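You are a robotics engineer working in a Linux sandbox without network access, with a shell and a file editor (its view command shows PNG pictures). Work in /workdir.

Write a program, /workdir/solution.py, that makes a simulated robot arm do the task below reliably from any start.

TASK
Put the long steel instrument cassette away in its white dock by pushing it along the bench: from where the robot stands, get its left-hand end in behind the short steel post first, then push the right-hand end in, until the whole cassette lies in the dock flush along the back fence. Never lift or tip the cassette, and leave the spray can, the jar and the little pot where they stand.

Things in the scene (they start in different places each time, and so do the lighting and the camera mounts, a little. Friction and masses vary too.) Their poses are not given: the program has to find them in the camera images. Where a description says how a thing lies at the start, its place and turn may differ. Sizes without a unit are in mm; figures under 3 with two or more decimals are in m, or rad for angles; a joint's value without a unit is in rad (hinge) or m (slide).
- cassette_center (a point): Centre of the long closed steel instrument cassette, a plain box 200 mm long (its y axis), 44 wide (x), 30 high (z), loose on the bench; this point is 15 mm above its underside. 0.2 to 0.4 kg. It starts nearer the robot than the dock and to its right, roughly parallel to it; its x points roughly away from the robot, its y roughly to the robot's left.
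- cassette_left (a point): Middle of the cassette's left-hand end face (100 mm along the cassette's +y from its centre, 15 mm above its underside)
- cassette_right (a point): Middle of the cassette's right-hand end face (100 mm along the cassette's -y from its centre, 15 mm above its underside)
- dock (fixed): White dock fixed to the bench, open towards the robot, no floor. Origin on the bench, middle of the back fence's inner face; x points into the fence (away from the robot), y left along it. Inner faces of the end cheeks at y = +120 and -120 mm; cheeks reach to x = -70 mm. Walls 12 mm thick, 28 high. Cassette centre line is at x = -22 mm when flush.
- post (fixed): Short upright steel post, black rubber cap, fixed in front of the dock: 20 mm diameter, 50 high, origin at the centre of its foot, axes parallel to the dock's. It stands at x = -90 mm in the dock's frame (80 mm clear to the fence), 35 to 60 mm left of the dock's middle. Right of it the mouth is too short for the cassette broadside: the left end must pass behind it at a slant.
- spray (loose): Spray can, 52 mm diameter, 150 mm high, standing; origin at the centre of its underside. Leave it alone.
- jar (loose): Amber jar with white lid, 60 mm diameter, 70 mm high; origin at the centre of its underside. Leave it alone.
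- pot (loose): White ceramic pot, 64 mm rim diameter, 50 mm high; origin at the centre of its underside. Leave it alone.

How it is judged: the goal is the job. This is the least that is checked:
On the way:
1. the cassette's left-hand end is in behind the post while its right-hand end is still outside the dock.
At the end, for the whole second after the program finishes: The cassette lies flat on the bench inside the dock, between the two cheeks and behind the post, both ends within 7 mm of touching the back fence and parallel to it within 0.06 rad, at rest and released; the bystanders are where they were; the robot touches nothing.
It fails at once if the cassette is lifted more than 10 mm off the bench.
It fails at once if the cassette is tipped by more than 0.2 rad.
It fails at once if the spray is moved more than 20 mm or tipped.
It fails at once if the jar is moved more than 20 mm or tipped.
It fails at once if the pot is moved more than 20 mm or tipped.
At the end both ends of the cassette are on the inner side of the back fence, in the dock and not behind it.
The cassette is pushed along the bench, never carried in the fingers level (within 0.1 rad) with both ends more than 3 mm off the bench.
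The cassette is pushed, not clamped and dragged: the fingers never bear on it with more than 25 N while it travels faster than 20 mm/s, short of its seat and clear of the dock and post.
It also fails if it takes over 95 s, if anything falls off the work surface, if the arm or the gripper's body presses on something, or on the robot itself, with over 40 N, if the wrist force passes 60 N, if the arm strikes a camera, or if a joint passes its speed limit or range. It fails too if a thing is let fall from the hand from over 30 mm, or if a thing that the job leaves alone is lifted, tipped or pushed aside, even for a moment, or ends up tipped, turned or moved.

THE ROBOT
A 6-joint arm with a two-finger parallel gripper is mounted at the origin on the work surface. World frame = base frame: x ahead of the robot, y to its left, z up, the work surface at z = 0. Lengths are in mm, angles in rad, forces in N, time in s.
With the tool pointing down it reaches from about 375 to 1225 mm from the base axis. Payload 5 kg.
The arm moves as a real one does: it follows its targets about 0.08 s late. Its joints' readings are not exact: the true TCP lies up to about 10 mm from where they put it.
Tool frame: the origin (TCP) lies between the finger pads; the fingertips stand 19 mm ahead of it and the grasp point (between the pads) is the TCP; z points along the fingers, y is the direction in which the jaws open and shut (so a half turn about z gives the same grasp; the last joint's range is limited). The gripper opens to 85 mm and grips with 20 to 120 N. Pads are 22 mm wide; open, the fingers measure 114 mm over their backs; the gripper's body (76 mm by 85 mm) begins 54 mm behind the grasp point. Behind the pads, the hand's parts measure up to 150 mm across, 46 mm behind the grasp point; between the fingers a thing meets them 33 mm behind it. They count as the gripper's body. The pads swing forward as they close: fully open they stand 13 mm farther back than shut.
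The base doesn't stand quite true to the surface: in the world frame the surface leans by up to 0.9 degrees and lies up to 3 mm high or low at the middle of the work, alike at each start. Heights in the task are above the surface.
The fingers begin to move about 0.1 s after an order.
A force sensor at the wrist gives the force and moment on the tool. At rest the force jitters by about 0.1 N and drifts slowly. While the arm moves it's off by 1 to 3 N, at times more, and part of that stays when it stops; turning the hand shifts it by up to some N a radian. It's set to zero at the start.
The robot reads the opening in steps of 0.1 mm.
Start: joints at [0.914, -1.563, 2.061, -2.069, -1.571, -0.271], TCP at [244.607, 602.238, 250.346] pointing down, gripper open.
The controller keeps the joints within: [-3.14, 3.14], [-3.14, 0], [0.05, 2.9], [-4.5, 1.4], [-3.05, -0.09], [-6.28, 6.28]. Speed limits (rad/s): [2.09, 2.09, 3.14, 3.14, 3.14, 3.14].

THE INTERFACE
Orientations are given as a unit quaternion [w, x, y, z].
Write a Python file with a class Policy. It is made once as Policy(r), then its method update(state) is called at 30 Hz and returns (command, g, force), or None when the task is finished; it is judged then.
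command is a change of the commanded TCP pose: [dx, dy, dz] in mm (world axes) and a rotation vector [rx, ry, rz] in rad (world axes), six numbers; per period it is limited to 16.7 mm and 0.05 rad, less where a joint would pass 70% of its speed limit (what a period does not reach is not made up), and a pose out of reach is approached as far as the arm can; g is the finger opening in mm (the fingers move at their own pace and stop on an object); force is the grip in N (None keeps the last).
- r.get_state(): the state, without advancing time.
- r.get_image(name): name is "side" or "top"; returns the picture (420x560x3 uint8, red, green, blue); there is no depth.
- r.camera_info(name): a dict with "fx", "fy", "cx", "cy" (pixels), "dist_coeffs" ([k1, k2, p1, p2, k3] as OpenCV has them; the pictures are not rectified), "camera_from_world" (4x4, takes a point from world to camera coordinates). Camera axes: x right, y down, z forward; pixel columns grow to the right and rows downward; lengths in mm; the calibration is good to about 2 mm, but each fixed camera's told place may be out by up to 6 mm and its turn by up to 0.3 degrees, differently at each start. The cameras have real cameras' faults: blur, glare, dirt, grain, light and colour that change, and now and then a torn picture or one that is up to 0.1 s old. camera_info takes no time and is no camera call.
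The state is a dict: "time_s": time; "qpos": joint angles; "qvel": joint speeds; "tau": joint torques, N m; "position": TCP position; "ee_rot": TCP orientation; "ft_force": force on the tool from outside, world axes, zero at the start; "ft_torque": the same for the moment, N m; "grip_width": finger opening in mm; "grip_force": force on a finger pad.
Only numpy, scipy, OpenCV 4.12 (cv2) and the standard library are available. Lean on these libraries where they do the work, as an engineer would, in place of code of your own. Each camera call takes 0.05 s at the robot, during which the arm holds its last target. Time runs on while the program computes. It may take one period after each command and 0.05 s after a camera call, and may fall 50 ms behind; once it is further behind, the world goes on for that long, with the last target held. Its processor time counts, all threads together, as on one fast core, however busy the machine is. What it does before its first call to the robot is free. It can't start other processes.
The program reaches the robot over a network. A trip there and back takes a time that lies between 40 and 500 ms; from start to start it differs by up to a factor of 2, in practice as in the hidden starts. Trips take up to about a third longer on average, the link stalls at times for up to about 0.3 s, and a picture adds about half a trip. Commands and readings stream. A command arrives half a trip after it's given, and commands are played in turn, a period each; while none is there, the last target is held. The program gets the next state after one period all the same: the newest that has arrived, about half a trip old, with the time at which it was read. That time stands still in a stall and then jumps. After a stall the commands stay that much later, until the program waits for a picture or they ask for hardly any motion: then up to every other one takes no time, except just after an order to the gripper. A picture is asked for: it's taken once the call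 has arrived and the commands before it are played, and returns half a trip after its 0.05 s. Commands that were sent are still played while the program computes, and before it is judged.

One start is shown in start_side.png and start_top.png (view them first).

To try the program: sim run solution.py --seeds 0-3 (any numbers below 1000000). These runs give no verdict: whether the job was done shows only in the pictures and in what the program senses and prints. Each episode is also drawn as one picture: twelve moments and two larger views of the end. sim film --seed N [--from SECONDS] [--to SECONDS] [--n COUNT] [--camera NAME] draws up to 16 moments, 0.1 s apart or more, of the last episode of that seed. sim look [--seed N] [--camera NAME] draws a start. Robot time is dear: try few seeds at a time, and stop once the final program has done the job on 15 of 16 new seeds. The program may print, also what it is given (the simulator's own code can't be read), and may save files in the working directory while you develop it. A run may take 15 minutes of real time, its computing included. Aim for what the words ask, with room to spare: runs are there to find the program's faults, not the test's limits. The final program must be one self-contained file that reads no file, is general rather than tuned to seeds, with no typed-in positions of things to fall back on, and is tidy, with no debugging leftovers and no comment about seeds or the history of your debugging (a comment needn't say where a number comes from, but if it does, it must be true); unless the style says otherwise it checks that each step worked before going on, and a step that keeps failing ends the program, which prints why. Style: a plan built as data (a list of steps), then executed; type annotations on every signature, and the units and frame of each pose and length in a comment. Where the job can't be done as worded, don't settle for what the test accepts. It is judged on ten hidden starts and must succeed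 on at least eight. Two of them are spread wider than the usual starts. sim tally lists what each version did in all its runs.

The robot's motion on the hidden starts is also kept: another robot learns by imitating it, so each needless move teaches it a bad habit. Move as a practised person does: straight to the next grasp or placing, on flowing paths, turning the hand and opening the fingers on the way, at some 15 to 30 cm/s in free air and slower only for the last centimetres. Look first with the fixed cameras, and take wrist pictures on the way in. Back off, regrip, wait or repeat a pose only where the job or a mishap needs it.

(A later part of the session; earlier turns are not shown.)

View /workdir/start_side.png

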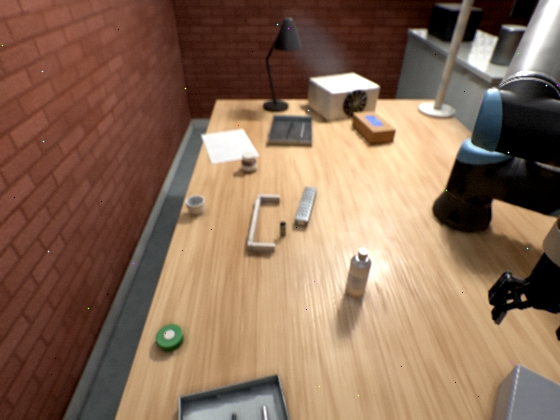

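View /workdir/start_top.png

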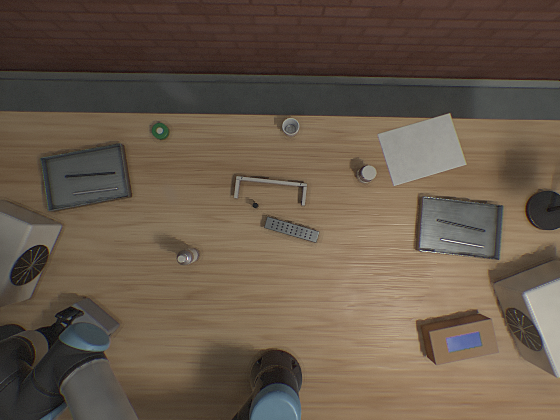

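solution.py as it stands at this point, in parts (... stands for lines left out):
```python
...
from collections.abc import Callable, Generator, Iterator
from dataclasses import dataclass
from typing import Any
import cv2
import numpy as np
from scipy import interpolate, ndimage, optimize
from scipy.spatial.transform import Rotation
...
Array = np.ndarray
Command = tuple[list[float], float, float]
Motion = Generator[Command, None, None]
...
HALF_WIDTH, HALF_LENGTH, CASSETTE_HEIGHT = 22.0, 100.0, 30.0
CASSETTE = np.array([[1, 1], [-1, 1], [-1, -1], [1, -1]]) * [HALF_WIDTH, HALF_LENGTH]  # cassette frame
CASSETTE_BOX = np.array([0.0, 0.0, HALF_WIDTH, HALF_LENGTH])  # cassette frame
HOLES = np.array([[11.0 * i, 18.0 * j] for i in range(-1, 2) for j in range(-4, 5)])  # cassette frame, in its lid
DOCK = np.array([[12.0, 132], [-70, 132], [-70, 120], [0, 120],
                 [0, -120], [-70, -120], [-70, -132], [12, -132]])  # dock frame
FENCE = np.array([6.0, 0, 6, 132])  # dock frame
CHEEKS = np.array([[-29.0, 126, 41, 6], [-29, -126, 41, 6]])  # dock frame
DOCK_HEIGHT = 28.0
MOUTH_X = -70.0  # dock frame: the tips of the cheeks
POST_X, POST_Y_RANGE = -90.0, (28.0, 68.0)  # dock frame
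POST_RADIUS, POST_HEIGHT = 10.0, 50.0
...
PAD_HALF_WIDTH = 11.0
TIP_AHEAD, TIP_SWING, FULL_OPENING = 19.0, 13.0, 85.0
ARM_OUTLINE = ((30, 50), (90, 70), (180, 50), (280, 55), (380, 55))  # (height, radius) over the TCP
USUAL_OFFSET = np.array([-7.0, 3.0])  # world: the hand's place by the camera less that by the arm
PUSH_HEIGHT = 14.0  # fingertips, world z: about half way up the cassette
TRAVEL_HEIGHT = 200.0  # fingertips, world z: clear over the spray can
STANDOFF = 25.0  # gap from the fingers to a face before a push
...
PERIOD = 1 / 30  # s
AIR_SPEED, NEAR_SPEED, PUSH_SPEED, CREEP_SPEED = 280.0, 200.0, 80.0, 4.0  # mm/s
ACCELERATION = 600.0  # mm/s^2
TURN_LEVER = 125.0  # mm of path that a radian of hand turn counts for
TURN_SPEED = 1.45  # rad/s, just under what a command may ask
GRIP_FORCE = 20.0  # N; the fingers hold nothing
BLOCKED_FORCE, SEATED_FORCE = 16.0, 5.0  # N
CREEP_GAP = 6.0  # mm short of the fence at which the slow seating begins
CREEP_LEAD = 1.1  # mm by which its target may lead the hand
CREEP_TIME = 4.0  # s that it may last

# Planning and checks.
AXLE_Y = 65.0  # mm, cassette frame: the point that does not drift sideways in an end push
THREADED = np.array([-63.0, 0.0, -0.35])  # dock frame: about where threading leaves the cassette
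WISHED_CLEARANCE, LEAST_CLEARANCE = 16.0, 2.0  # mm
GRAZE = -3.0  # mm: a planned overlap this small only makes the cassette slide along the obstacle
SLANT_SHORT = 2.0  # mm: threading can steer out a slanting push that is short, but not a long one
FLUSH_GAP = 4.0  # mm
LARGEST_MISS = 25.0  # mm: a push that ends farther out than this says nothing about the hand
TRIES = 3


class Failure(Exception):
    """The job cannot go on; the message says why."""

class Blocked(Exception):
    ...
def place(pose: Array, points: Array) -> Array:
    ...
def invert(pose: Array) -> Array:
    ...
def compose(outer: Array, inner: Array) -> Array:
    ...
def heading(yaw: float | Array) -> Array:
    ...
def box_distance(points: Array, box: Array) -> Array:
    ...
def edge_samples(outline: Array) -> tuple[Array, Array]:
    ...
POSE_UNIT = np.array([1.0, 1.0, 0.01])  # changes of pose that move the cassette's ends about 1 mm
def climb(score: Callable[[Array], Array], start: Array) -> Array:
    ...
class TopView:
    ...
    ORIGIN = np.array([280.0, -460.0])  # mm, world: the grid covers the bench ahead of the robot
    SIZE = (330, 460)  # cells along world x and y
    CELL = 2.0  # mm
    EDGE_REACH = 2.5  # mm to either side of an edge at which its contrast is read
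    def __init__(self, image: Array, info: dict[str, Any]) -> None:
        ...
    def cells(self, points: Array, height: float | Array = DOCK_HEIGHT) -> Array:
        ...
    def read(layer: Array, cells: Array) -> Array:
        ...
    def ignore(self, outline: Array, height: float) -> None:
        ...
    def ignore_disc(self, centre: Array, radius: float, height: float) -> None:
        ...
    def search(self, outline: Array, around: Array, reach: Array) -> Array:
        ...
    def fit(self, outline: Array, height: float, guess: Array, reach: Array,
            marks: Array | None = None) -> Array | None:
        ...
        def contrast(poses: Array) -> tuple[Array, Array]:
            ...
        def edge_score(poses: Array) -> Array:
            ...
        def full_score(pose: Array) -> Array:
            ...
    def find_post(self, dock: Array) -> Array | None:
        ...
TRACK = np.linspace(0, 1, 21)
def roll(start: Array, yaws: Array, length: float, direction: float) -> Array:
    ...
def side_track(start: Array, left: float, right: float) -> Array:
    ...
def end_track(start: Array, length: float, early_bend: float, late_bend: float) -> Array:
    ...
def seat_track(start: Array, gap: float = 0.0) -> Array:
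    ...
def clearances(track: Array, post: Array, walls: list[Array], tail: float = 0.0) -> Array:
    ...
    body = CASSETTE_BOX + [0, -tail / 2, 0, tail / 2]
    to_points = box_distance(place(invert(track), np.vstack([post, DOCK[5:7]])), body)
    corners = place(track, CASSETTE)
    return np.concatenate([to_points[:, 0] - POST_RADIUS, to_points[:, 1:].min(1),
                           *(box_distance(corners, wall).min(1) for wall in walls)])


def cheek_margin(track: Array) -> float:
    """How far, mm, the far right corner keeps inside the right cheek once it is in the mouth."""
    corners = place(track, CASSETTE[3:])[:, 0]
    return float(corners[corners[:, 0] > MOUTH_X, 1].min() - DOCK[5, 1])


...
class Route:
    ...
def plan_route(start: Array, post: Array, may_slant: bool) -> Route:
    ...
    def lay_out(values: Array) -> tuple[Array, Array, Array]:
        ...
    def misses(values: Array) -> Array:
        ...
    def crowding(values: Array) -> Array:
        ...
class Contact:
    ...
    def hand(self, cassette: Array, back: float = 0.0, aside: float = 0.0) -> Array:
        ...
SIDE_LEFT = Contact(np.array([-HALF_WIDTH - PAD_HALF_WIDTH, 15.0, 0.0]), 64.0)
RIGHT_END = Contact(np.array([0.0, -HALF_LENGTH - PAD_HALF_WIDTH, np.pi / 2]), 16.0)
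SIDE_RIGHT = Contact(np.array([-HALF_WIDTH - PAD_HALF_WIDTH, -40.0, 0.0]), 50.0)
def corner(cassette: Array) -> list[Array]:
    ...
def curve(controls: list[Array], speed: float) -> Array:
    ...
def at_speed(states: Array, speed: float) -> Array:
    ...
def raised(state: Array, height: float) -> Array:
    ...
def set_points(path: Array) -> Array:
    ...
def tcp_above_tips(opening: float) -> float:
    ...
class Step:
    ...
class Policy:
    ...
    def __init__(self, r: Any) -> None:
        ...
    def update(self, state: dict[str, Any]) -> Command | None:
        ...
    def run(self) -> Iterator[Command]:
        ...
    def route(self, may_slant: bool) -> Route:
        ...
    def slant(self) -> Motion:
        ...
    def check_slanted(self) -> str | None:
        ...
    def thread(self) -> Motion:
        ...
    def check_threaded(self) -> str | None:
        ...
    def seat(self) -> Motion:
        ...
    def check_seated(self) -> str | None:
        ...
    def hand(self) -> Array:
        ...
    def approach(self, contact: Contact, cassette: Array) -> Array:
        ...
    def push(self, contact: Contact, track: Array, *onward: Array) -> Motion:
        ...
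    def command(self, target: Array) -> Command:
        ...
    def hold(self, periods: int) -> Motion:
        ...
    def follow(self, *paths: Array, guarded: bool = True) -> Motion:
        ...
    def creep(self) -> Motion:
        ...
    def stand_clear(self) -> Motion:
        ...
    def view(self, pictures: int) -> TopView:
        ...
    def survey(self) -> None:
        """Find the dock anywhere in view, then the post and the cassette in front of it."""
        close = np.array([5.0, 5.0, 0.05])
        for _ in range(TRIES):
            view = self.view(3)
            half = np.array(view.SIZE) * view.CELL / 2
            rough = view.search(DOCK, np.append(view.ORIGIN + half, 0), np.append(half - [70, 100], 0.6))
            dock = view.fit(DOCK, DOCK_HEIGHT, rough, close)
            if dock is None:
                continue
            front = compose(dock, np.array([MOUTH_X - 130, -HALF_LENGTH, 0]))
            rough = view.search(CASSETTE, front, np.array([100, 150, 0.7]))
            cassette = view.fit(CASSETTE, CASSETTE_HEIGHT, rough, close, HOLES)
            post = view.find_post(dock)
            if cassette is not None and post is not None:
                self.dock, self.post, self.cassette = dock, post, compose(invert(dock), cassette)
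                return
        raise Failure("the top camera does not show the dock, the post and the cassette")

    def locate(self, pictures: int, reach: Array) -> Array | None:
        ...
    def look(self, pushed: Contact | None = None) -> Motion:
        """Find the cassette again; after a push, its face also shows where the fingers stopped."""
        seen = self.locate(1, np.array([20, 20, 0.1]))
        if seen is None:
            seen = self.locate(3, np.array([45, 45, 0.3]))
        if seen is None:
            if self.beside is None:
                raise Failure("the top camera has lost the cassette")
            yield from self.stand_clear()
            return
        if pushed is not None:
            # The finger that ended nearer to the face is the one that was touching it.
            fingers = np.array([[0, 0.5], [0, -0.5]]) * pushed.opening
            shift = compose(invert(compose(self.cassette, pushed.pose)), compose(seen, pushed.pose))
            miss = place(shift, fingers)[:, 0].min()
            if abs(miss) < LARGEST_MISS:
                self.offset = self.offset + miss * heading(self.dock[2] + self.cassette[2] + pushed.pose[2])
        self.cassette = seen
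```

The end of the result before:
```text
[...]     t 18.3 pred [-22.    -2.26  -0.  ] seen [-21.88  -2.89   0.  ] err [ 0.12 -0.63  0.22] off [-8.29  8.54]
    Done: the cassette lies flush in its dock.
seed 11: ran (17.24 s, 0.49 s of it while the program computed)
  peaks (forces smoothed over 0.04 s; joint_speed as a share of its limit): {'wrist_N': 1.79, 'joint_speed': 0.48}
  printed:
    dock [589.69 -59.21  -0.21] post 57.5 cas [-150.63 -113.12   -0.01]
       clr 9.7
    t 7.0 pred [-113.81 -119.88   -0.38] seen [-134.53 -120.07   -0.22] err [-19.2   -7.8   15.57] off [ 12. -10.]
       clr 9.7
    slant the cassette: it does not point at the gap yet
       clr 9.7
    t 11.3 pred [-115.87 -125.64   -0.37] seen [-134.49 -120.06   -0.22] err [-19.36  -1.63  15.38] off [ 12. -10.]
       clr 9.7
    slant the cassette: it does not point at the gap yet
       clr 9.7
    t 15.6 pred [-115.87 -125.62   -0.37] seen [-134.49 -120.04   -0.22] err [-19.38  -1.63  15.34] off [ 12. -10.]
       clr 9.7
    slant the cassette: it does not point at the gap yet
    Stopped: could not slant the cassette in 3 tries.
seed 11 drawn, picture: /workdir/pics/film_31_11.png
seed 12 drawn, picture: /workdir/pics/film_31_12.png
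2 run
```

```bash
cd /workdir; sed -i 's/LARGEST_MISS = 25.0/LARGEST_MISS = 35.0/;s/SLANT_SHORT = 2.0/SLANT_SHORT = 3.0/' solution.py
cat solution.py dbg_tail.py > dbg.py; cat dbg.py - > dbgC.py <<'E'
_Q=Policy
class Policy(_Q):
    def update(s,st):
        t=st['time_s']
        if 4.2<t<4.3 or 13.6<t<13.7 or 20.9<t<21:
            st=dict(st);st['ft_force']=st['ft_force']+[20,0,0]
        return super().update(st)
E
sim run dbgC.py --seeds 5; cat solution.py | sed -n '1,90p;330,600p'; awk 'length>110' solution.py; python3 -m pyflakes solution.py
```

```text
seed 5: ran (21.61 s, 0.28 s of it while the program computed)
  peaks (forces smoothed over 0.04 s; joint_speed as a share of its limit): {'wrist_N': 14.3, 'joint_speed': 0.58}
  printed:
    dock [633.06   4.66  -0.1 ] post 43.0 cas [-177.7   -85.18   -0.13]
       clr 6.9
    slant the cassette: blocked, backing off to look
    t 5.6 pred [-177.7   -85.18   -0.13] seen [-174.07  -86.01   -0.14] err [ 3.71 -0.36 -1.62] off [-7.  3.]
       clr 6.9
    slant the cassette: it does not point at the gap yet
       clr 6.9
    t 10.0 pred [-107.13 -103.85   -0.39] seen [-107.67 -104.45   -0.39] err [-0.27 -0.76 -0.19] off [-7.  3.]
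       clr 6.9
    t 12.2 pred [-60.78  -1.5   -0.34] seen [-59.33  -1.46  -0.35] err [ 1.35  0.51 -1.25] off [-7.27  3.14]
    push its right end home: blocked, backing off to look
    t 15.1 pred [-59.33  -1.46  -0.35] seen [-59.41  -1.44  -0.35] err [-0.08 -0.01  0.1 ] off [-7.09  3.53]
    push its right end home: an end is 73 mm off the fence
    creep 5.1 mm 1.3 s
    t 20.1 pred [-22.    -6.98  -0.  ] seen [-21.55  -7.91   0.  ] err [ 0.45 -0.93  0.2 ] off [-7.09  3.53]
    Done: the cassette lies flush in its dock.
seed 5 drawn, picture: /workdir/pics/film_32_5.png
1 run
"""Push the instrument cassette into its dock, left-hand end first.

The cassette is never gripped. The two fingertips stand apart against one of its faces,
so that it follows the hand both in place and in turn. There are three pushes:
  slant   on the long side, until the left end points at the gap behind the post;
  thread  on the right end face, until the left end is behind the post;
  seat    on the long side again, until the fence pushes back.
The top camera checks each push. The same picture shows where the fingers really were,
which takes out the disagreement between the camera and the arm's joint readings.

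Units: mm, rad, N, s. A pose is [x, y, yaw] on the bench. A hand state is
[x, y, fingertip height, yaw of the tool's x axis, finger opening]. Frames:
  world     the robot's base frame;
  dock      origin in the middle of the fence's inner face, x into the fence, y left;
  cassette  origin in its centre, x across it away from the robot, y to its left end.
"""

from collections.abc import Callable, Generator, Iterator
from dataclasses import dataclass
from typing import Any

import cv2
import numpy as np
from scipy import interpolate, ndimage, optimize
from scipy.spatial.transform import Rotation

cv2.setNumThreads(1)

Array = np.ndarray
Command = tuple[list[float], float, float]
Motion = Generator[Command, None, None]

# Shapes, mm. Outlines run anticlockwise; boxes are [x, y, half x, half y].
HALF_WIDTH, HALF_LENGTH, CASSETTE_HEIGHT = 22.0, 100.0, 30.0
CASSETTE = np.array([[1, 1], [-1, 1], [-1, -1], [1, -1]]) * [HALF_WIDTH, HALF_LENGTH]  # cassette frame
CASSETTE_BOX = np.array([0.0, 0.0, HALF_WIDTH, HALF_LENGTH])  # cassette frame
HOLES = np.array([[11.0 * i, 18.0 * j] for i in range(-1, 2) for j in range(-4, 5)])  # cassette frame, in its lid
DOCK = np.array([[12.0, 132], [-70, 132], [-70, 120], [0, 120],
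                 [0, -120], [-70, -120], [-70, -132], [12, -132]])  # dock frame
FENCE = np.array([6.0, 0, 6, 132])  # dock frame
CHEEKS = np.array([[-29.0, 126, 41, 6], [-29, -126, 41, 6]])  # dock frame
DOCK_HEIGHT = 28.0
MOUTH_X = -70.0  # dock frame: the tips of the cheeks
POST_X, POST_Y_RANGE = -90.0, (28.0, 68.0)  # dock frame
POST_RADIUS, POST_HEIGHT = 10.0, 50.0

# The hand, mm.
PAD_HALF_WIDTH = 11.0
TIP_AHEAD, TIP_SWING, FULL_OPENING = 19.0, 13.0, 85.0
ARM_OUTLINE = ((30, 50), (90, 70), (180, 50), (280, 55), (380, 55))  # (height, radius) over the TCP
USUAL_OFFSET = np.array([-7.0, 3.0])  # world: the hand's place by the camera less that by the arm
PUSH_HEIGHT = 14.0  # fingertips, world z: about half way up the cassette
TRAVEL_HEIGHT = 200.0  # fingertips, world z: clear over the spray can
STANDOFF = 25.0  # gap from the fingers to a face before a push

# Motion.
PERIOD = 1 / 30  # s
AIR_SPEED, NEAR_SPEED, PUSH_SPEED, CREEP_SPEED = 280.0, 200.0, 80.0, 4.0  # mm/s
ACCELERATION = 600.0  # mm/s^2
TURN_LEVER = 125.0  # mm of path that a radian of hand turn counts for
TURN_SPEED = 1.45  # rad/s, just under what a command may ask
GRIP_FORCE = 20.0  # N; the fingers hold nothing
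BLOCKED_FORCE, SEATED_FORCE = 16.0, 5.0  # N
CREEP_GAP = 6.0  # mm short of the fence at which the slow seating begins
CREEP_LEAD = 1.1  # mm by which its target may lead the hand
CREEP_TIME = 4.0  # s that it may last

# Planning and checks.
AXLE_Y = 65.0  # mm, cassette frame: the point that does not drift sideways in an end push
THREADED = np.array([-63.0, 0.0, -0.35])  # dock frame: about where threading leaves the cassette
WISHED_CLEARANCE, LEAST_CLEARANCE = 16.0, 2.0  # mm
GRAZE = -3.0  # mm: a planned overlap this small only makes the cassette slide along the obstacle
SLANT_SHORT = 3.0  # mm: threading can steer out a slanting push that is short, but not a long one
FLUSH_GAP = 4.0  # mm
LARGEST_MISS = 35.0  # mm: a push that ends farther out than this says nothing about the hand
TRIES = 3


class Failure(Exception):
    """The job cannot go on; the message says why."""


class Blocked(Exception):
    """The hand met more force than pushing the cassette takes."""


# ---------------------------------------------------------------- plane geometry

def place(pose: Array, points: Array) -> Array:
    """Points (n, 2) given in the frame of pose (..., 3), in its parent frame: (..., n, 2)."""
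        return np.concatenate([np.maximum(WISHED_CLEARANCE - gaps, 0) ** 3 / 100,
                               (thread[-1] - THREADED) * [0.1, 0.1, 10], values[1:3]])

    # Thread length, its two bends, and how far the slanting push moves the left and right end.
    count = 5 if may_slant else 3
    values, scale, low, high = np.array([[100.0, 0, 0, 100, 10], [10, 1, 1, 10, 10],
                                         [0, -6, -6, 0, 0], [300, 6, 6, 250, 200]])[:, :count]
    for faults in (misses, crowding):
        values = optimize.least_squares(faults, values, bounds=(low, high), x_scale=scale,
                                        ftol=1e-2, max_nfev=20).x
    slant, thread, gaps = lay_out(values)
    return Route(slant, thread, float(gaps.min()))


# ---------------------------------------------------------------- hand paths

@dataclass(frozen=True)
class Contact:
    """Where the hand stands to push: its pose in the cassette frame and its opening, mm."""
    pose: Array
    opening: float

    def hand(self, cassette: Array, back: float = 0.0, aside: float = 0.0) -> Array:
        """Hand states for cassette poses (..., 3), back mm off the face and aside mm to the left."""
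        pose = compose(cassette, compose(self.pose, np.array([-back, aside, 0.0])))
        return np.insert(pose, [2, 3], [PUSH_HEIGHT, self.opening], axis=-1)


SIDE_LEFT = Contact(np.array([-HALF_WIDTH - PAD_HALF_WIDTH, 15.0, 0.0]), 64.0)
RIGHT_END = Contact(np.array([0.0, -HALF_LENGTH - PAD_HALF_WIDTH, np.pi / 2]), 16.0)
SIDE_RIGHT = Contact(np.array([-HALF_WIDTH - PAD_HALF_WIDTH, -40.0, 0.0]), 50.0)


def corner(cassette: Array) -> list[Array]:
    """Hand states that lead from the long side round the near right corner, in the pose's frame."""
    poses = compose(cassette, np.array([[-66.0, -105.0, 0.6], [-34.0, -146.0, 1.25]]))
    return list(np.insert(poses, [2, 3], [PUSH_HEIGHT, RIGHT_END.opening], axis=1))


def curve(controls: list[Array], speed: float) -> Array:
    """A smooth path from the first to the last of some hand states: rows of [state, mm/s]."""
    degree = min(2, len(controls) - 1)
    knots = np.pad(np.linspace(0, 1, len(controls) - degree + 1), degree, "edge")
    states = interpolate.BSpline(knots, np.array(controls), degree)(np.linspace(0, 1, 40 * len(controls)))
    return at_speed(states, speed)


def at_speed(states: Array, speed: float) -> Array:
    """Hand states (n, 5) as a path: rows of [state, mm/s]."""
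    return np.column_stack([states, np.full(len(states), speed)])


def raised(state: Array, height: float) -> Array:
    """The hand state with the fingertips at another world height, mm."""
    return np.array([state[0], state[1], height, state[3], state[4]])


def set_points(path: Array) -> Array:
    """One hand state per period along a path, from rest to rest, slowing for its bends."""
    metric = np.array([1, 1, 1, TURN_LEVER])
    arc = np.append(0, np.cumsum(np.linalg.norm(np.diff(path[:, :4], axis=0) * metric, axis=1)))
    distinct = np.append(True, np.diff(arc) > 1e-9)
    if arc[-1] < 0.1:
        return path[-1:, :5]
    along, step = np.linspace(0, arc[-1], int(arc[-1] / 2) + 4, retstep=True)
    path = interpolate.make_interp_spline(arc[distinct], path[distinct], k=1)(along)
    bend = np.linalg.norm(np.diff(path[:, :3], 2, axis=0), axis=1) / step ** 2
    turn = np.abs(np.gradient(path[:, 3], step))
    top_speed = np.minimum(path[:, 5], TURN_SPEED / (turn + 1e-9))[1:-1]
    limit = np.pad(np.minimum(top_speed ** 2, 2 * ACCELERATION / (bend + 1e-9)), 1)
    speed = np.sqrt(np.min(limit + 2 * ACCELERATION * np.abs(along[:, None] - along), axis=1))
    times = np.append(0, np.cumsum(2 * step / (speed[1:] + speed[:-1])))
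    ticks = np.clip(np.arange(-1, times[-1] / PERIOD + 2) * PERIOD, 0, times[-1])
    states = interpolate.make_interp_spline(times, path[:, :5], k=1)(ticks)
    return ndimage.uniform_filter1d(states, 3, axis=0, mode="nearest")[1:]


def tcp_above_tips(opening: float) -> float:
    """Height of the TCP over the fingertips, mm: they swing back as the fingers open."""
    return TIP_AHEAD - TIP_SWING * (opening / FULL_OPENING) ** 2


# ---------------------------------------------------------------- the job

@dataclass(frozen=True)
class Step:
    """A motion, and a check that names what is still wrong after it (None if nothing is)."""
    name: str
    act: Callable[[], Motion]
    check: Callable[[], str | None]


class Policy:
    """Finds the dock, the post and the cassette, then runs the plan, one command a period."""

    def __init__(self, r: Any) -> None:
        self.robot = r
        self.plan = [
            Step("slant the cassette", self.slant, self.check_slanted),
            Step("thread its left end behind the post", self.thread, self.check_threaded),
            Step("push its right end home", self.seat, self.check_seated),
        ]
        self.state: dict[str, Any] = {}
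        self.target = np.zeros(5)  # commanded hand state, world frame as the arm reads it
        self.offset = USUAL_OFFSET  # mm, world; corrected after each push
        self.dock = np.zeros(3)  # world frame as the camera sees it
        self.post = np.zeros(2)  # dock frame
        self.cassette = np.zeros(3)  # dock frame: last seen, or where the last push should leave it
        self.beside: Contact | None = None  # the face at which the hand waits, if it is down
        self.commands = self.run()

    def update(self, state: dict[str, Any]) -> Command | None:
        self.state = state
        return next(self.commands, None)

    def run(self) -> Iterator[Command]:
        """Execute the plan; a step is tried again while its check finds a fault."""
        tool_x = Rotation.from_quat(self.state["ee_rot"], scalar_first=True).apply([1, 0, 0])
        x, y, z = self.state["position"]
        self.target = np.array([x, y, z - tcp_above_tips(FULL_OPENING),
                                np.arctan2(tool_x[1], tool_x[0]), FULL_OPENING])
        try:
            self.survey()
            for step in self.plan:
                for _ in range(TRIES):
                    try:
                        yield from step.act()
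                    except Blocked:
                        print(f"{step.name}: blocked, backing off to look")
                        yield from self.stand_clear()
                    fault = step.check()
                    if fault is None:
                        break
                    print(f"{step.name}: {fault}")
                else:
                    raise Failure(f"could not {step.name} in {TRIES} tries")
            print("Done: the cassette lies flush in its dock.")
        except Failure as failure:
            print(f"Stopped: {failure}.")

    # ------------------------------------------------------------ steps

    def route(self, may_slant: bool) -> Route:
        """The route onward from where the cassette lies, if there is one."""
        route = plan_route(self.cassette, self.post, may_slant)
        if route.clearance < GRAZE:
            raise Failure("no way between the post and the cheek from where the cassette lies")
        return route

    def slant(self) -> Motion:
        """Push the long side until the cassette points at the gap, and go round to its right end."""
        track = compose(self.route(may_slant=True).slant, np.outer(TRACK, [-SLANT_SHORT, 0, 0]))
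        end = track[-1]
        onward = curve([SIDE_LEFT.hand(end), SIDE_LEFT.hand(end, 20, -5), *corner(end),
                        RIGHT_END.hand(end, STANDOFF)], NEAR_SPEED)
        yield from self.push(SIDE_LEFT, track, onward)
        self.beside = RIGHT_END
        yield from self.look(pushed=SIDE_LEFT)

    def check_slanted(self) -> str | None:
        clearance = plan_route(self.cassette, self.post, may_slant=False).clearance
        if clearance >= LEAST_CLEARANCE:
            return None
        if self.route(may_slant=True).clearance < clearance + LEAST_CLEARANCE and clearance >= GRAZE:
            return None  # tight, but more slanting would not help
        return "it does not point at the gap yet"

    def thread(self) -> Motion:
        """Push the right end face, steering the left end in between the post and the fence."""
        yield from self.push(RIGHT_END, self.route(may_slant=False).thread)
        yield from self.hold(3)
        yield from self.look(pushed=RIGHT_END)

    def check_threaded(self) -> str | None:
        left_end = place(self.cassette, np.array([[0, HALF_LENGTH]]))[0]
        if np.any(left_end < self.post + POST_RADIUS):
            return "the left end is not behind the post"
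        if cheek_margin(seat_track(self.cassette)) < LEAST_CLEARANCE:
            return "the right end would catch on the cheek"
        return None

    def seat(self) -> Motion:
        """Swing the right end in, feel for the fence, and take the hand away."""
        start = np.minimum(self.cassette, [-HALF_WIDTH - CREEP_GAP, np.inf, np.inf])
        yield from self.push(SIDE_RIGHT, seat_track(start, CREEP_GAP))
        yield from self.creep()
        self.cassette = seat_track(self.cassette)[-1]
        yield from self.stand_clear()

    def check_seated(self) -> str | None:
        gap = np.abs(place(self.cassette, CASSETTE[[0, 3]])[:, 0]).max()
        return f"an end is {gap:.0f} mm off the fence" if gap > FLUSH_GAP else None

    # ------------------------------------------------------------ moving

    def hand(self) -> Array:
        """The commanded hand state in the dock frame."""
        pose = compose(invert(self.dock), self.target[[0, 1, 3]] + np.append(self.offset, 0))
        return np.insert(pose, [2, 3], self.target[[2, 4]])

    def approach(self, contact: Contact, cassette: Array) -> Array:
        """The path from where the hand is until the fingers touch the cassette, dock frame."""
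        here, touch = self.hand(), contact.hand(cassette)
        if self.beside is contact:
            gap = np.linalg.norm((touch - here)[:2])
            return curve([here, contact.hand(cassette, gap / 3), touch], PUSH_SPEED)
        near, behind = contact.hand(cassette, STANDOFF / 2), contact.hand(cassette, STANDOFF)
        if self.beside is RIGHT_END:
            leave = RIGHT_END.hand(cassette, STANDOFF, 5)
            path = curve([here, leave, *corner(cassette)[::-1], behind, near], NEAR_SPEED)
        else:
            landing = contact.hand(cassette, STANDOFF + 10)
            above = raised(landing, min(here[2], TRAVEL_HEIGHT))
            share = 100 / max(np.linalg.norm((here - above)[:2]), 200)
            path = curve([here, above + share * (here - above), above, raised(landing, 70), landing, near],
                         AIR_SPEED)
        return np.vstack([path, curve([near, touch], PUSH_SPEED)])

    def push(self, contact: Contact, track: Array, *onward: Array) -> Motion:
        """Go to contact, push the cassette along track and carry on along onward, without a stop."""
        states = contact.hand(track)
        try:
            yield from self.follow(self.approach(contact, track[0]), at_speed(states, PUSH_SPEED), *onward)
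        except Blocked:
            self.cassette = track[np.argmin(np.linalg.norm(states[:, :2] - self.hand()[:2], axis=1))]
            raise
        self.cassette, self.beside = track[-1], contact

    def command(self, target: Array) -> Command:
        """The command that takes the hand to a state in the arm's world frame."""
        change = target - self.target
        change[2] += tcp_above_tips(target[4]) - tcp_above_tips(self.target[4])
        self.target = target
        return [*change[:3], 0.0, 0.0, change[3]], float(target[4]), GRIP_FORCE

    def hold(self, periods: int) -> Motion:
        """Let the arm catch up with its target."""
        for _ in range(periods):
            yield self.command(self.target)

    def follow(self, *paths: Array, guarded: bool = True) -> Motion:
        """Run paths (dock frame) as one motion; if guarded, retrace it a little when blocked."""
        path = np.vstack(paths)
        path[:, [0, 1, 3]] = compose(self.dock, path[:, [0, 1, 3]]) - np.append(self.offset, 0)
        states = set_points(path)
        free = np.array(self.state["ft_force"])
        for index, state in enumerate(states):
            if guarded and np.linalg.norm(self.state["ft_force"] - free) > BLOCKED_FORCE:
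                for earlier in states[:index][::-1][1:12]:
                    yield self.command(earlier)
                raise Blocked
            yield self.command(state)

    def creep(self) -> Motion:
        """Push slowly towards the fence until it pushes back."""
        inward = heading(self.dock[2])
        step = np.append(inward * CREEP_SPEED * PERIOD, np.zeros(3))
        free = self.state["ft_force"][:2] @ inward
        for _ in range(int(CREEP_TIME / PERIOD)):
            if free - self.state["ft_force"][:2] @ inward > SEATED_FORCE:
                return
            # The arm is stiff: while the readings lag, the target must not run ahead of them.
            lead = (self.target[:2] - self.state["position"][:2]) @ inward
            yield self.command(self.target + step * (lead < CREEP_LEAD))

    def stand_clear(self) -> Motion:
        """Back the fingers off, rise out of the camera's way, and look."""
        here = self.hand()
        back = here - np.append(12 * heading(here[3]), np.zeros(3))
        away = raised(back, max(here[2], 100)) - [70, 0, 0, 0, 0]
        yield from self.follow(curve([here, back, raised(back, max(here[2], 70)), away], NEAR_SPEED),
HOLES = np.array([[11.0 * i, 18.0 * j] for i in range(-1, 2) for j in range(-4, 5)])  # cassette frame, in its lid
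        self.spots = cv2.GaussianBlur(self.brightness, (0, 0), 3) - self.brightness  # high on small dark marks
```

```bash
cd /workdir; python3 - <<'E'
s=open('solution.py').read()
def rep(a,b):
    global s
    assert s.count(a)==1,a
    s=s.replace(a,b)
rep("HOLES = np.array([[11.0 * i, 18.0 * j] for i in range(-1, 2) for j in range(-4, 5)])  # cassette frame, in its lid","LID_HOLES = np.array([[11.0 * i, 18.0 * j] for i in range(-1, 2) for j in range(-4, 5)])  # cassette frame")
s=s.replace(", HOLES)",", LID_HOLES)")
rep("  # high on small dark marks","  # high on dark marks")
rep("TRIES = 3\n","STEP_TRIES, LOOK_TRIES = 3, 8\n")
rep("""                for _ in range(TRIES):
                    try""","""                for _ in range(STEP_TRIES):
                    try""")
rep("in {TRIES} tries","in {STEP_TRIES} tries")
rep("range(TRIES)","range(LOOK_TRIES)")
rep("""        if seen is None:
            seen = self.locate(3, np.array([45, 45, 0.3]))
""","""        for _ in range(LOOK_TRIES if self.beside is None else 1):
            if seen is None:
                seen = self.locate(3, np.array([45, 45, 0.3]))
""")
rep('''            print("Done: the cassette lies flush in its dock.")''','''            print(f"Done: the cassette lies in its dock, both ends within {fence_gap(self.cassette):.1f} mm "
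                  f"of the fence, {abs(self.cassette[1]):.0f} mm off the middle.")''')
rep("gap = np.abs(place(self.cassette, CASSETTE[[0, 3]])[:, 0]).max()","gap = fence_gap(self.cassette)")
rep('''def cheek_margin''','''def fence_gap(cassette: Array) -> float:
    """How far, mm, the worse of the two far corners is from the fence's inner face."""
    return float(np.abs(place(cassette, CASSETTE[[0, 3]])[:, 0]).max())


def cheek_margin''')
rep("GRAZE = -3.0  # mm: a planned overlap this small only makes the cassette slide along the obstacle","GRAZE = -3.0  # mm: the least clearance at which a push is still tried, as a glancing touch")
rep('''    def update(self, state: dict[str, Any]) -> Command | None:
''','''    def update(self, state: dict[str, Any]) -> Command | None:
        """The next command, or None when the program has ended."""
''')
rep('''    def check_slanted(self) -> str | None:
''','''    def check_slanted(self) -> str | None:
        """An end push from here must lead between the post and the cheek."""
''')
rep('''    def check_threaded(self) -> str | None:
''','''    def check_threaded(self) -> str | None:
        """The left end must be behind the post, and the right end free to swing in."""
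''')
rep('''    def check_seated(self) -> str | None:
''','''    def check_seated(self) -> str | None:
        """Both ends must lie at the fence."""
''')
rep("[5.0, 5.0, 0.05])\n","[5.0, 5.0, 0.05])  # mm, mm, rad round the rough pose\n")
rep('''near right corner, in the pose's frame."""
    poses = compose(cassette, np.array([[-66.0, -105.0, 0.6], [-34.0, -146.0, 1.25]]))''','''near right corner, dock frame."""
    poses = compose(cassette, np.array([[-66.0, -105.0, 0.6], [-34.0, -146.0, 1.25]]))  # from cassette frame''')
rep("# ---------------------------------------------------------------- hand paths\n","# ---------------------------------------------------------------- hand paths\n# Hand states here are in mm and rad, in the same frame as the poses or states they are made from.\n")
open('solution.py','w').write(s)
E
awk 'length>110' solution.py; sim run solution.py --seeds 100-107
```

```text
seed 100: ran (16.75 s, 0.34 s of it while the program computed)
  peaks (forces smoothed over 0.04 s; joint_speed as a share of its limit): {'wrist_N': 14.89, 'joint_speed': 0.49}
  printed:
    Done: the cassette lies in its dock, both ends within 0.8 mm of the fence, 14 mm off the middle.
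seed 101: ran (16.5 s, 0.24 s of it while the program computed)
  peaks (forces smoothed over 0.04 s; joint_speed as a share of its limit): {'wrist_N': 14.56, 'joint_speed': 0.48}
  printed:
    Done: the cassette lies in its dock, both ends within 0.7 mm of the fence, 9 mm off the middle.
seed 102: ran (16.0 s, 0.22 s of it while the program computed)
  peaks (forces smoothed over 0.04 s; joint_speed as a share of its limit): {'wrist_N': 14.51, 'joint_speed': 0.49}
  printed:
    Done: the cassette lies in its dock, both ends within 0.3 mm of the fence, 2 mm off the middle.
seed 103: ran (16.71 s, 0.15 s of it while the program computed)
  peaks (forces smoothed over 0.04 s; joint_speed as a share of its limit): {'wrist_N': 13.21, 'joint_speed': 0.47}
  printed:
    Done: the cassette lies in its dock, both ends within 0.4 mm of the fence, 0 mm off the middle.
seed 104: ran (16.28 s, 0.23 s of it while the program computed)
  peaks (forces smoothed over 0.04 s; joint_speed as a share of its limit): {'wrist_N': 17.93, 'joint_speed': 0.5}
  printed:
    Done: the cassette lies in its dock, both ends within 0.7 mm of the fence, 8 mm off the middle.
seed 105: ran (16.0 s, 0.12 s of it while the program computed)
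  peaks (forces smoothed over 0.04 s; joint_speed as a share of its limit): {'wrist_N': 13.53, 'joint_speed': 0.49}
  printed:
    Done: the cassette lies in its dock, both ends within 0.1 mm of the fence, 0 mm off the middle.
seed 106: ran (17.09 s, 0.16 s of it while the program computed)
  peaks (forces smoothed over 0.04 s; joint_speed as a share of its limit): {'wrist_N': 14.18, 'joint_speed': 0.49}
  printed:
    Done: the cassette lies in its dock, both ends within 0.2 mm of the fence, 9 mm off the middle.
seed 107: ran (15.97 s, 0.11 s of it while the program computed)
  peaks (forces smoothed over 0.04 s; joint_speed as a share of its limit): {'wrist_N': 12.86, 'joint_speed': 0.49}
  printed:
    Done: the cassette lies in its dock, both ends within 0.4 mm of the fence, 16 mm off the middle.
seed 100 drawn, picture: /workdir/pics/film_40_100.png
seed 101 drawn, picture: /workdir/pics/film_40_101.png
seed 102 drawn, picture: /workdir/pics/film_40_102.png
seed 103 drawn, picture: /workdir/pics/film_40_103.png
seed 104 drawn, picture: /workdir/pics/film_40_104.png
seed 105 drawn, picture: /workdir/pics/film_40_105.png
seed 106 drawn, picture: /workdir/pics/film_40_106.png
seed 107 drawn, picture: /workdir/pics/film_40_107.png
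8 run
```

```bash
cd /workdir; cat solution.py dbg_tail.py > dbg.py; sim run dbg.py --seeds 100,107; sim film --seed 107 --from 3.5 --to 15 --n 16 --camera top
```

```text
seed 100: ran (16.5 s, 0.07 s of it while the program computed)
  peaks (forces smoothed over 0.04 s; joint_speed as a share of its limit): {'wrist_N': 14.91, 'joint_speed': 0.49}
  printed:
    dock [649.7  -40.97  -0.2 ] post 49.0 cas [-158.44 -145.46   -0.1 ]
       clr 8.2
    t 6.9 pred [-127.69 -152.71   -0.39] seen [-125.16 -153.5    -0.38] err [2.64 0.22 0.86] off [-7.  3.]
       clr 8.2
    t 9.7 pred [-61.95  -0.42  -0.34] seen [-63.59  -7.25  -0.34] err [ 0.71 -7.   -0.62] off [-5.14  1.76]
    creep 5.3 mm 1.4 s
    t 15.0 pred [-22.   -13.41  -0.  ] seen [-21.45 -13.9    0.  ] err [ 0.55 -0.49  0.19] off [-8.75 -4.29]
    Done: the cassette lies in its dock, both ends within 0.7 mm of the fence, 14 mm off the middle.
seed 107: ran (15.97 s, 0.11 s of it while the program computed)
  peaks (forces smoothed over 0.04 s; joint_speed as a share of its limit): {'wrist_N': 12.86, 'joint_speed': 0.49}
  printed:
    dock [619.25  47.28   0.1 ] post 35.0 cas [-174.    -98.2    -0.13]
       clr 5.1
    t 6.9 pred [-111.07 -114.93   -0.4 ] seen [-110.62 -115.77   -0.4 ] err [ 0.74 -0.59  0.22] off [-7.  3.]
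       clr 5.3
    t 9.2 pred [-59.3   -2.55  -0.34] seen [-61.34  -9.79  -0.34] err [ 0.49 -7.5  -0.54] off [-6.39  2.81]
    creep 5.7 mm 1.5 s
    t 14.5 pred [-22.   -15.58  -0.  ] seen [-22.   -16.07   0.  ] err [-0.   -0.49  0.41] off [-8.16 -4.52]
    Done: the cassette lies in its dock, both ends within 0.4 mm of the fence, 16 mm off the middle.
seed 100 drawn, picture: /workdir/pics/film_42_100.png
seed 107 drawn, picture: /workdir/pics/film_42_107.png
2 run
picture: /workdir/pics/part_0_107.png
```

View /workdir/pics/part_0_107.png

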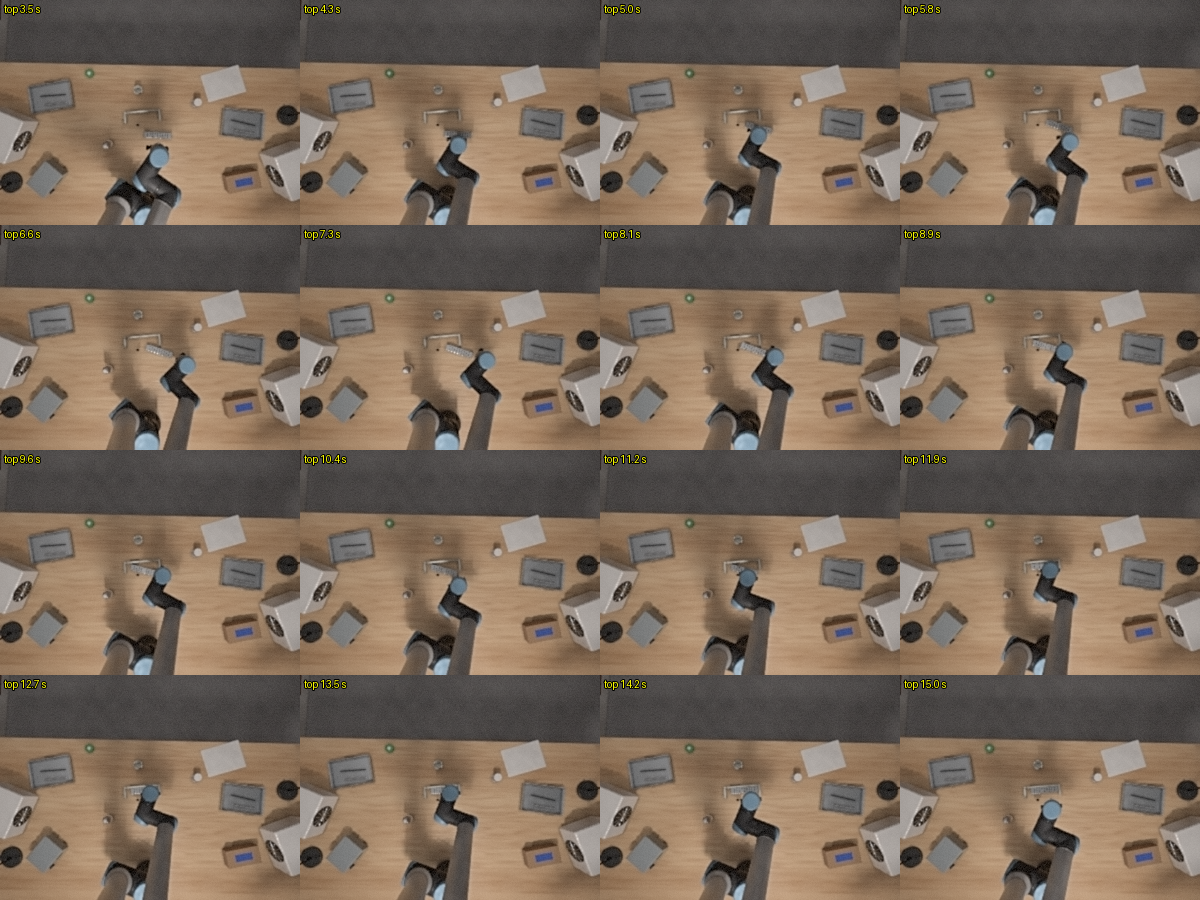

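```bash
cd /workdir; sim run solution.py --seeds 5108-5115 | grep -v drawn; sim tally; python3 - <<'E'
import glob,cv2,numpy as np,os
fs=[sorted(glob.glob(f'/workdir/pics/film_*_{s}.png'),key=os.path.getmtime)[0] for s in [*range(100,108),*range(5108,5116)]]
T=[cv2.resize(cv2.imread(f)[675+130:675+310,170:410],None,fx=2,fy=2,interpolation=cv2.INTER_CUBIC) for f in fs]
cv2.imwrite('/workdir/a.png',np.vstack([np.hstack(T[i:i+4]) for i in range(0,16,4)]))
E
```

View /workdir/a.png

```text
seed 5108: ran (16.74 s, 0.19 s of it while the program computed)
  peaks (forces smoothed over 0.04 s; joint_speed as a share of its limit): {'wrist_N': 14.71, 'joint_speed': 0.49}
  printed:
    Done: the cassette lies in its dock, both ends within 0.7 mm of the fence, 1 mm off the middle.
seed 5109: ran (16.34 s, 0.12 s of it while the program computed)
  peaks (forces smoothed over 0.04 s; joint_speed as a share of its limit): {'wrist_N': 15.54, 'joint_speed': 0.47}
  printed:
    Done: the cassette lies in its dock, both ends within 1.1 mm of the fence, 9 mm off the middle.
seed 5110: ran (15.84 s, 0.19 s of it while the program computed)
  peaks (forces smoothed over 0.04 s; joint_speed as a share of its limit): {'wrist_N': 16.37, 'joint_speed': 0.5}
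  printed:
    Done: the cassette lies in its dock, both ends within 0.4 mm of the fence, 14 mm off the middle.
seed 5111: ran (19.98 s, 1.12 s of it while the program computed)
  peaks (forces smoothed over 0.04 s; joint_speed as a share of its limit): {'wrist_N': 12.92, 'joint_speed': 0.48}
  printed:
    Stopped: the top camera has lost the cassette.
seed 5112: ran (16.71 s, 0.18 s of it while the program computed)
  peaks (forces smoothed over 0.04 s; joint_speed as a share of its limit): {'wrist_N': 12.34, 'joint_speed': 0.49}
  printed:
    Done: the cassette lies in its dock, both ends within 0.7 mm of the fence, 14 mm off the middle.
seed 5113: ran (16.27 s, 0.36 s of it while the program computed)
  peaks (forces smoothed over 0.04 s; joint_speed as a share of its limit): {'wrist_N': 16.12, 'joint_speed': 0.49}
  printed:
    Done: the cassette lies in its dock, both ends within 0.6 mm of the fence, 4 mm off the middle.
seed 5114: ran (16.09 s, 0.17 s of it while the program computed)
  peaks (forces smoothed over 0.04 s; joint_speed as a share of its limit): {'wrist_N': 13.03, 'joint_speed': 0.48}
  printed:
    Done: the cassette lies in its dock, both ends within 0.8 mm of the fence, 14 mm off the middle.
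seed 5115: ran (17.09 s, 0.15 s of it while the program computed)
  peaks (forces smoothed over 0.04 s; joint_speed as a share of its limit): {'wrist_N': 14.62, 'joint_speed': 0.48}
  printed:
    thread its left end behind the post: the right end would catch on the cheek
    Done: the cassette lies in its dock, both ends within 0.4 mm of the fence, 10 mm off the middle.
8 run
version 1, probe.py: 16 runs, on seeds 0-15; peak wrist force 0 N, highest fall 0 mm, largest shift of a thing to be left alone 0 mm
version 2, touch.py: 3 runs, on seeds 0-2; peak wrist force 62 N, highest fall 0 mm, largest shift of a thing to be left alone 0 mm
version 3, dbg.py: 2 runs, on seeds 0,2; peak wrist force 10 N, highest fall 0 mm, largest shift of a thing to be left alone 0 mm
version 4, dbg.py: 6 runs, on seeds 1,3,8,11-12,15; peak wrist force 16 N, highest fall 0 mm, largest shift of a thing to be left alone 0 mm
version 5, dbgA.py: 2 runs, on seeds 3,15; peak wrist force 18 N, highest fall 0 mm, largest shift of a thing to be left alone 0 mm
version 6, dbgB.py: 2 runs, on seeds 11-12; peak wrist force 15 N, highest fall 0 mm, largest shift of a thing to be left alone 0 mm
version 7, dbgC.py: 1 runs, on seeds 5; peak wrist force 14 N, highest fall 0 mm, largest shift of a thing to be left alone 0 mm
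version 8, solution.py as it stands: 16 runs, on seeds 100-107,5108-5115; peak wrist force 18 N, highest fall 0 mm, largest shift of a thing to be left alone 0 mm
version 9, dbg.py: 2 runs, on seeds 100,107; peak wrist force 15 N, highest fall 0 mm, largest shift of a thing to be left alone 0 mm
```

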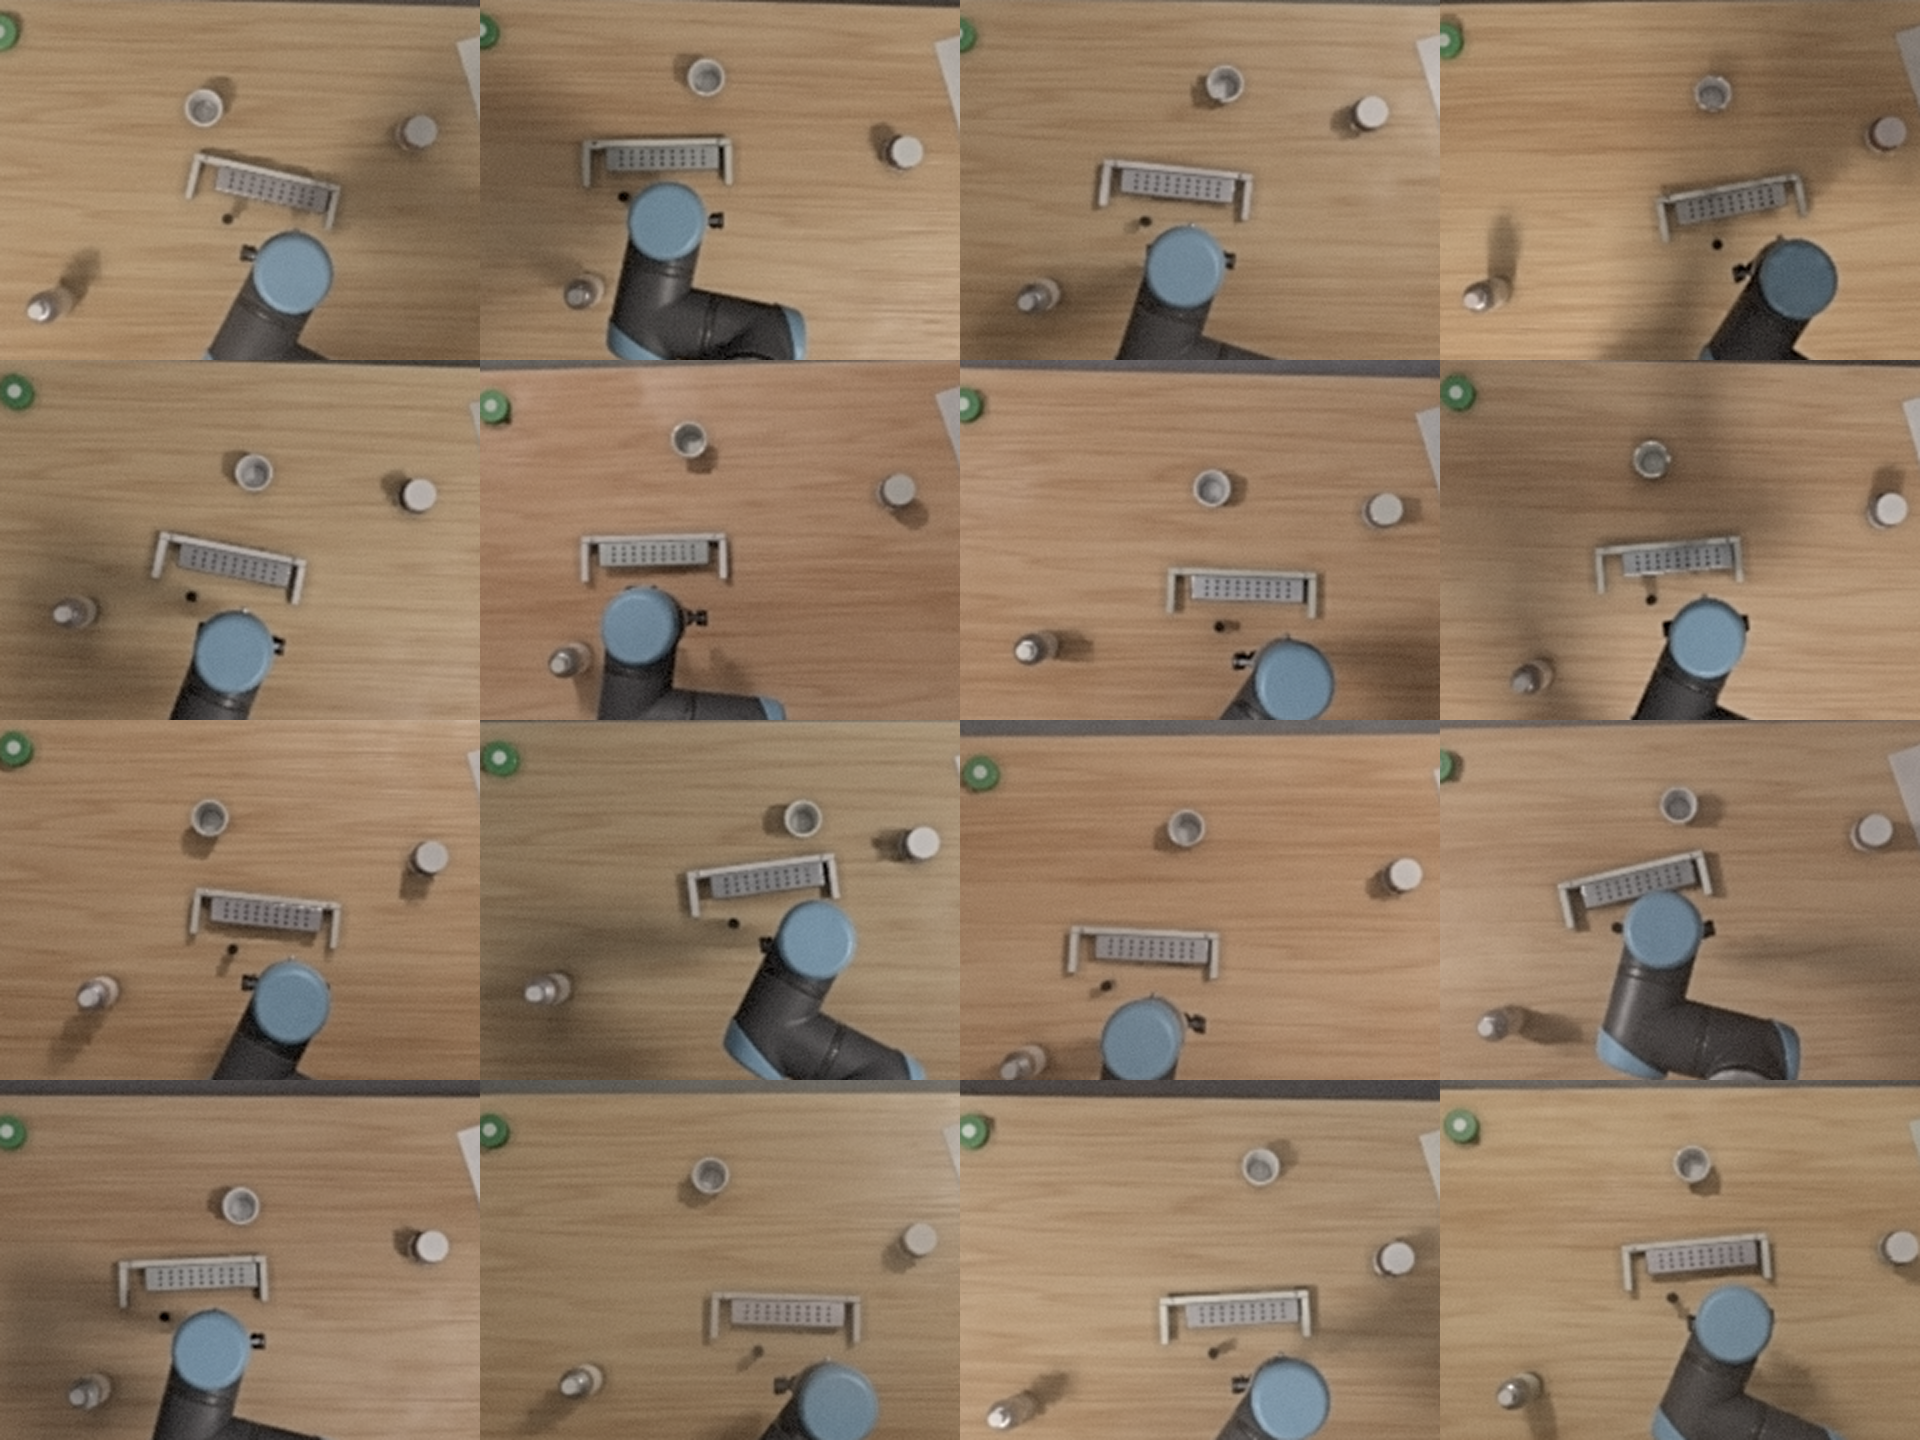

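```bash
cd /workdir; python3 - <<'E'
s=open('solution.py').read()
s=s.replace("- [70, 0, 0, 0, 0]","- [WITHDRAWAL, 0, 0, 0, 0]").replace("STANDOFF = 25.0  # gap from the fingers to a face before a push\n","STANDOFF = 25.0  # gap from the fingers to a face before a push\nWITHDRAWAL = 110.0  # along the dock's -x, until the wrist no longer hides the cassette\n")
open('solution.py','w').write(s)
E
sim run solution.py --seeds 5111,0,70001,70002; sim tally | tail -1
```

```text
seed 5111: ran (16.32 s, 0.22 s of it while the program computed)
  peaks (forces smoothed over 0.04 s; joint_speed as a share of its limit): {'wrist_N': 12.92, 'joint_speed': 0.48}
  printed:
    Done: the cassette lies in its dock, both ends within 0.2 mm of the fence, 8 mm off the middle.
seed 0: ran (15.22 s, 0.14 s of it while the program computed)
  peaks (forces smoothed over 0.04 s; joint_speed as a share of its limit): {'wrist_N': 12.37, 'joint_speed': 0.49}
  printed:
    Done: the cassette lies in its dock, both ends within 0.7 mm of the fence, 6 mm off the middle.
seed 70001: ran (16.15 s, 0.26 s of it while the program computed)
  peaks (forces smoothed over 0.04 s; joint_speed as a share of its limit): {'wrist_N': 12.15, 'joint_speed': 0.47}
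  printed:
    Done: the cassette lies in its dock, both ends within 1.1 mm of the fence, 10 mm off the middle.
seed 70002: ran (16.89 s, 0.31 s of it while the program computed)
  peaks (forces smoothed over 0.04 s; joint_speed as a share of its limit): {'wrist_N': 14.52, 'joint_speed': 0.49}
  printed:
    Done: the cassette lies in its dock, both ends within 0.4 mm of the fence, 8 mm off the middle.
seed 0 drawn, picture: /workdir/pics/film_54_0.png
seed 5111 drawn, picture: /workdir/pics/film_54_5111.png
seed 70001 drawn, picture: /workdir/pics/film_54_70001.png
seed 70002 drawn, picture: /workdir/pics/film_54_70002.png
4 run
version 10, solution.py as it stands: 4 runs, on seeds 0,5111,70001-70002; peak wrist force 14 N, highest fall 0 mm, largest shift of a thing to be left alone 0 mm
```

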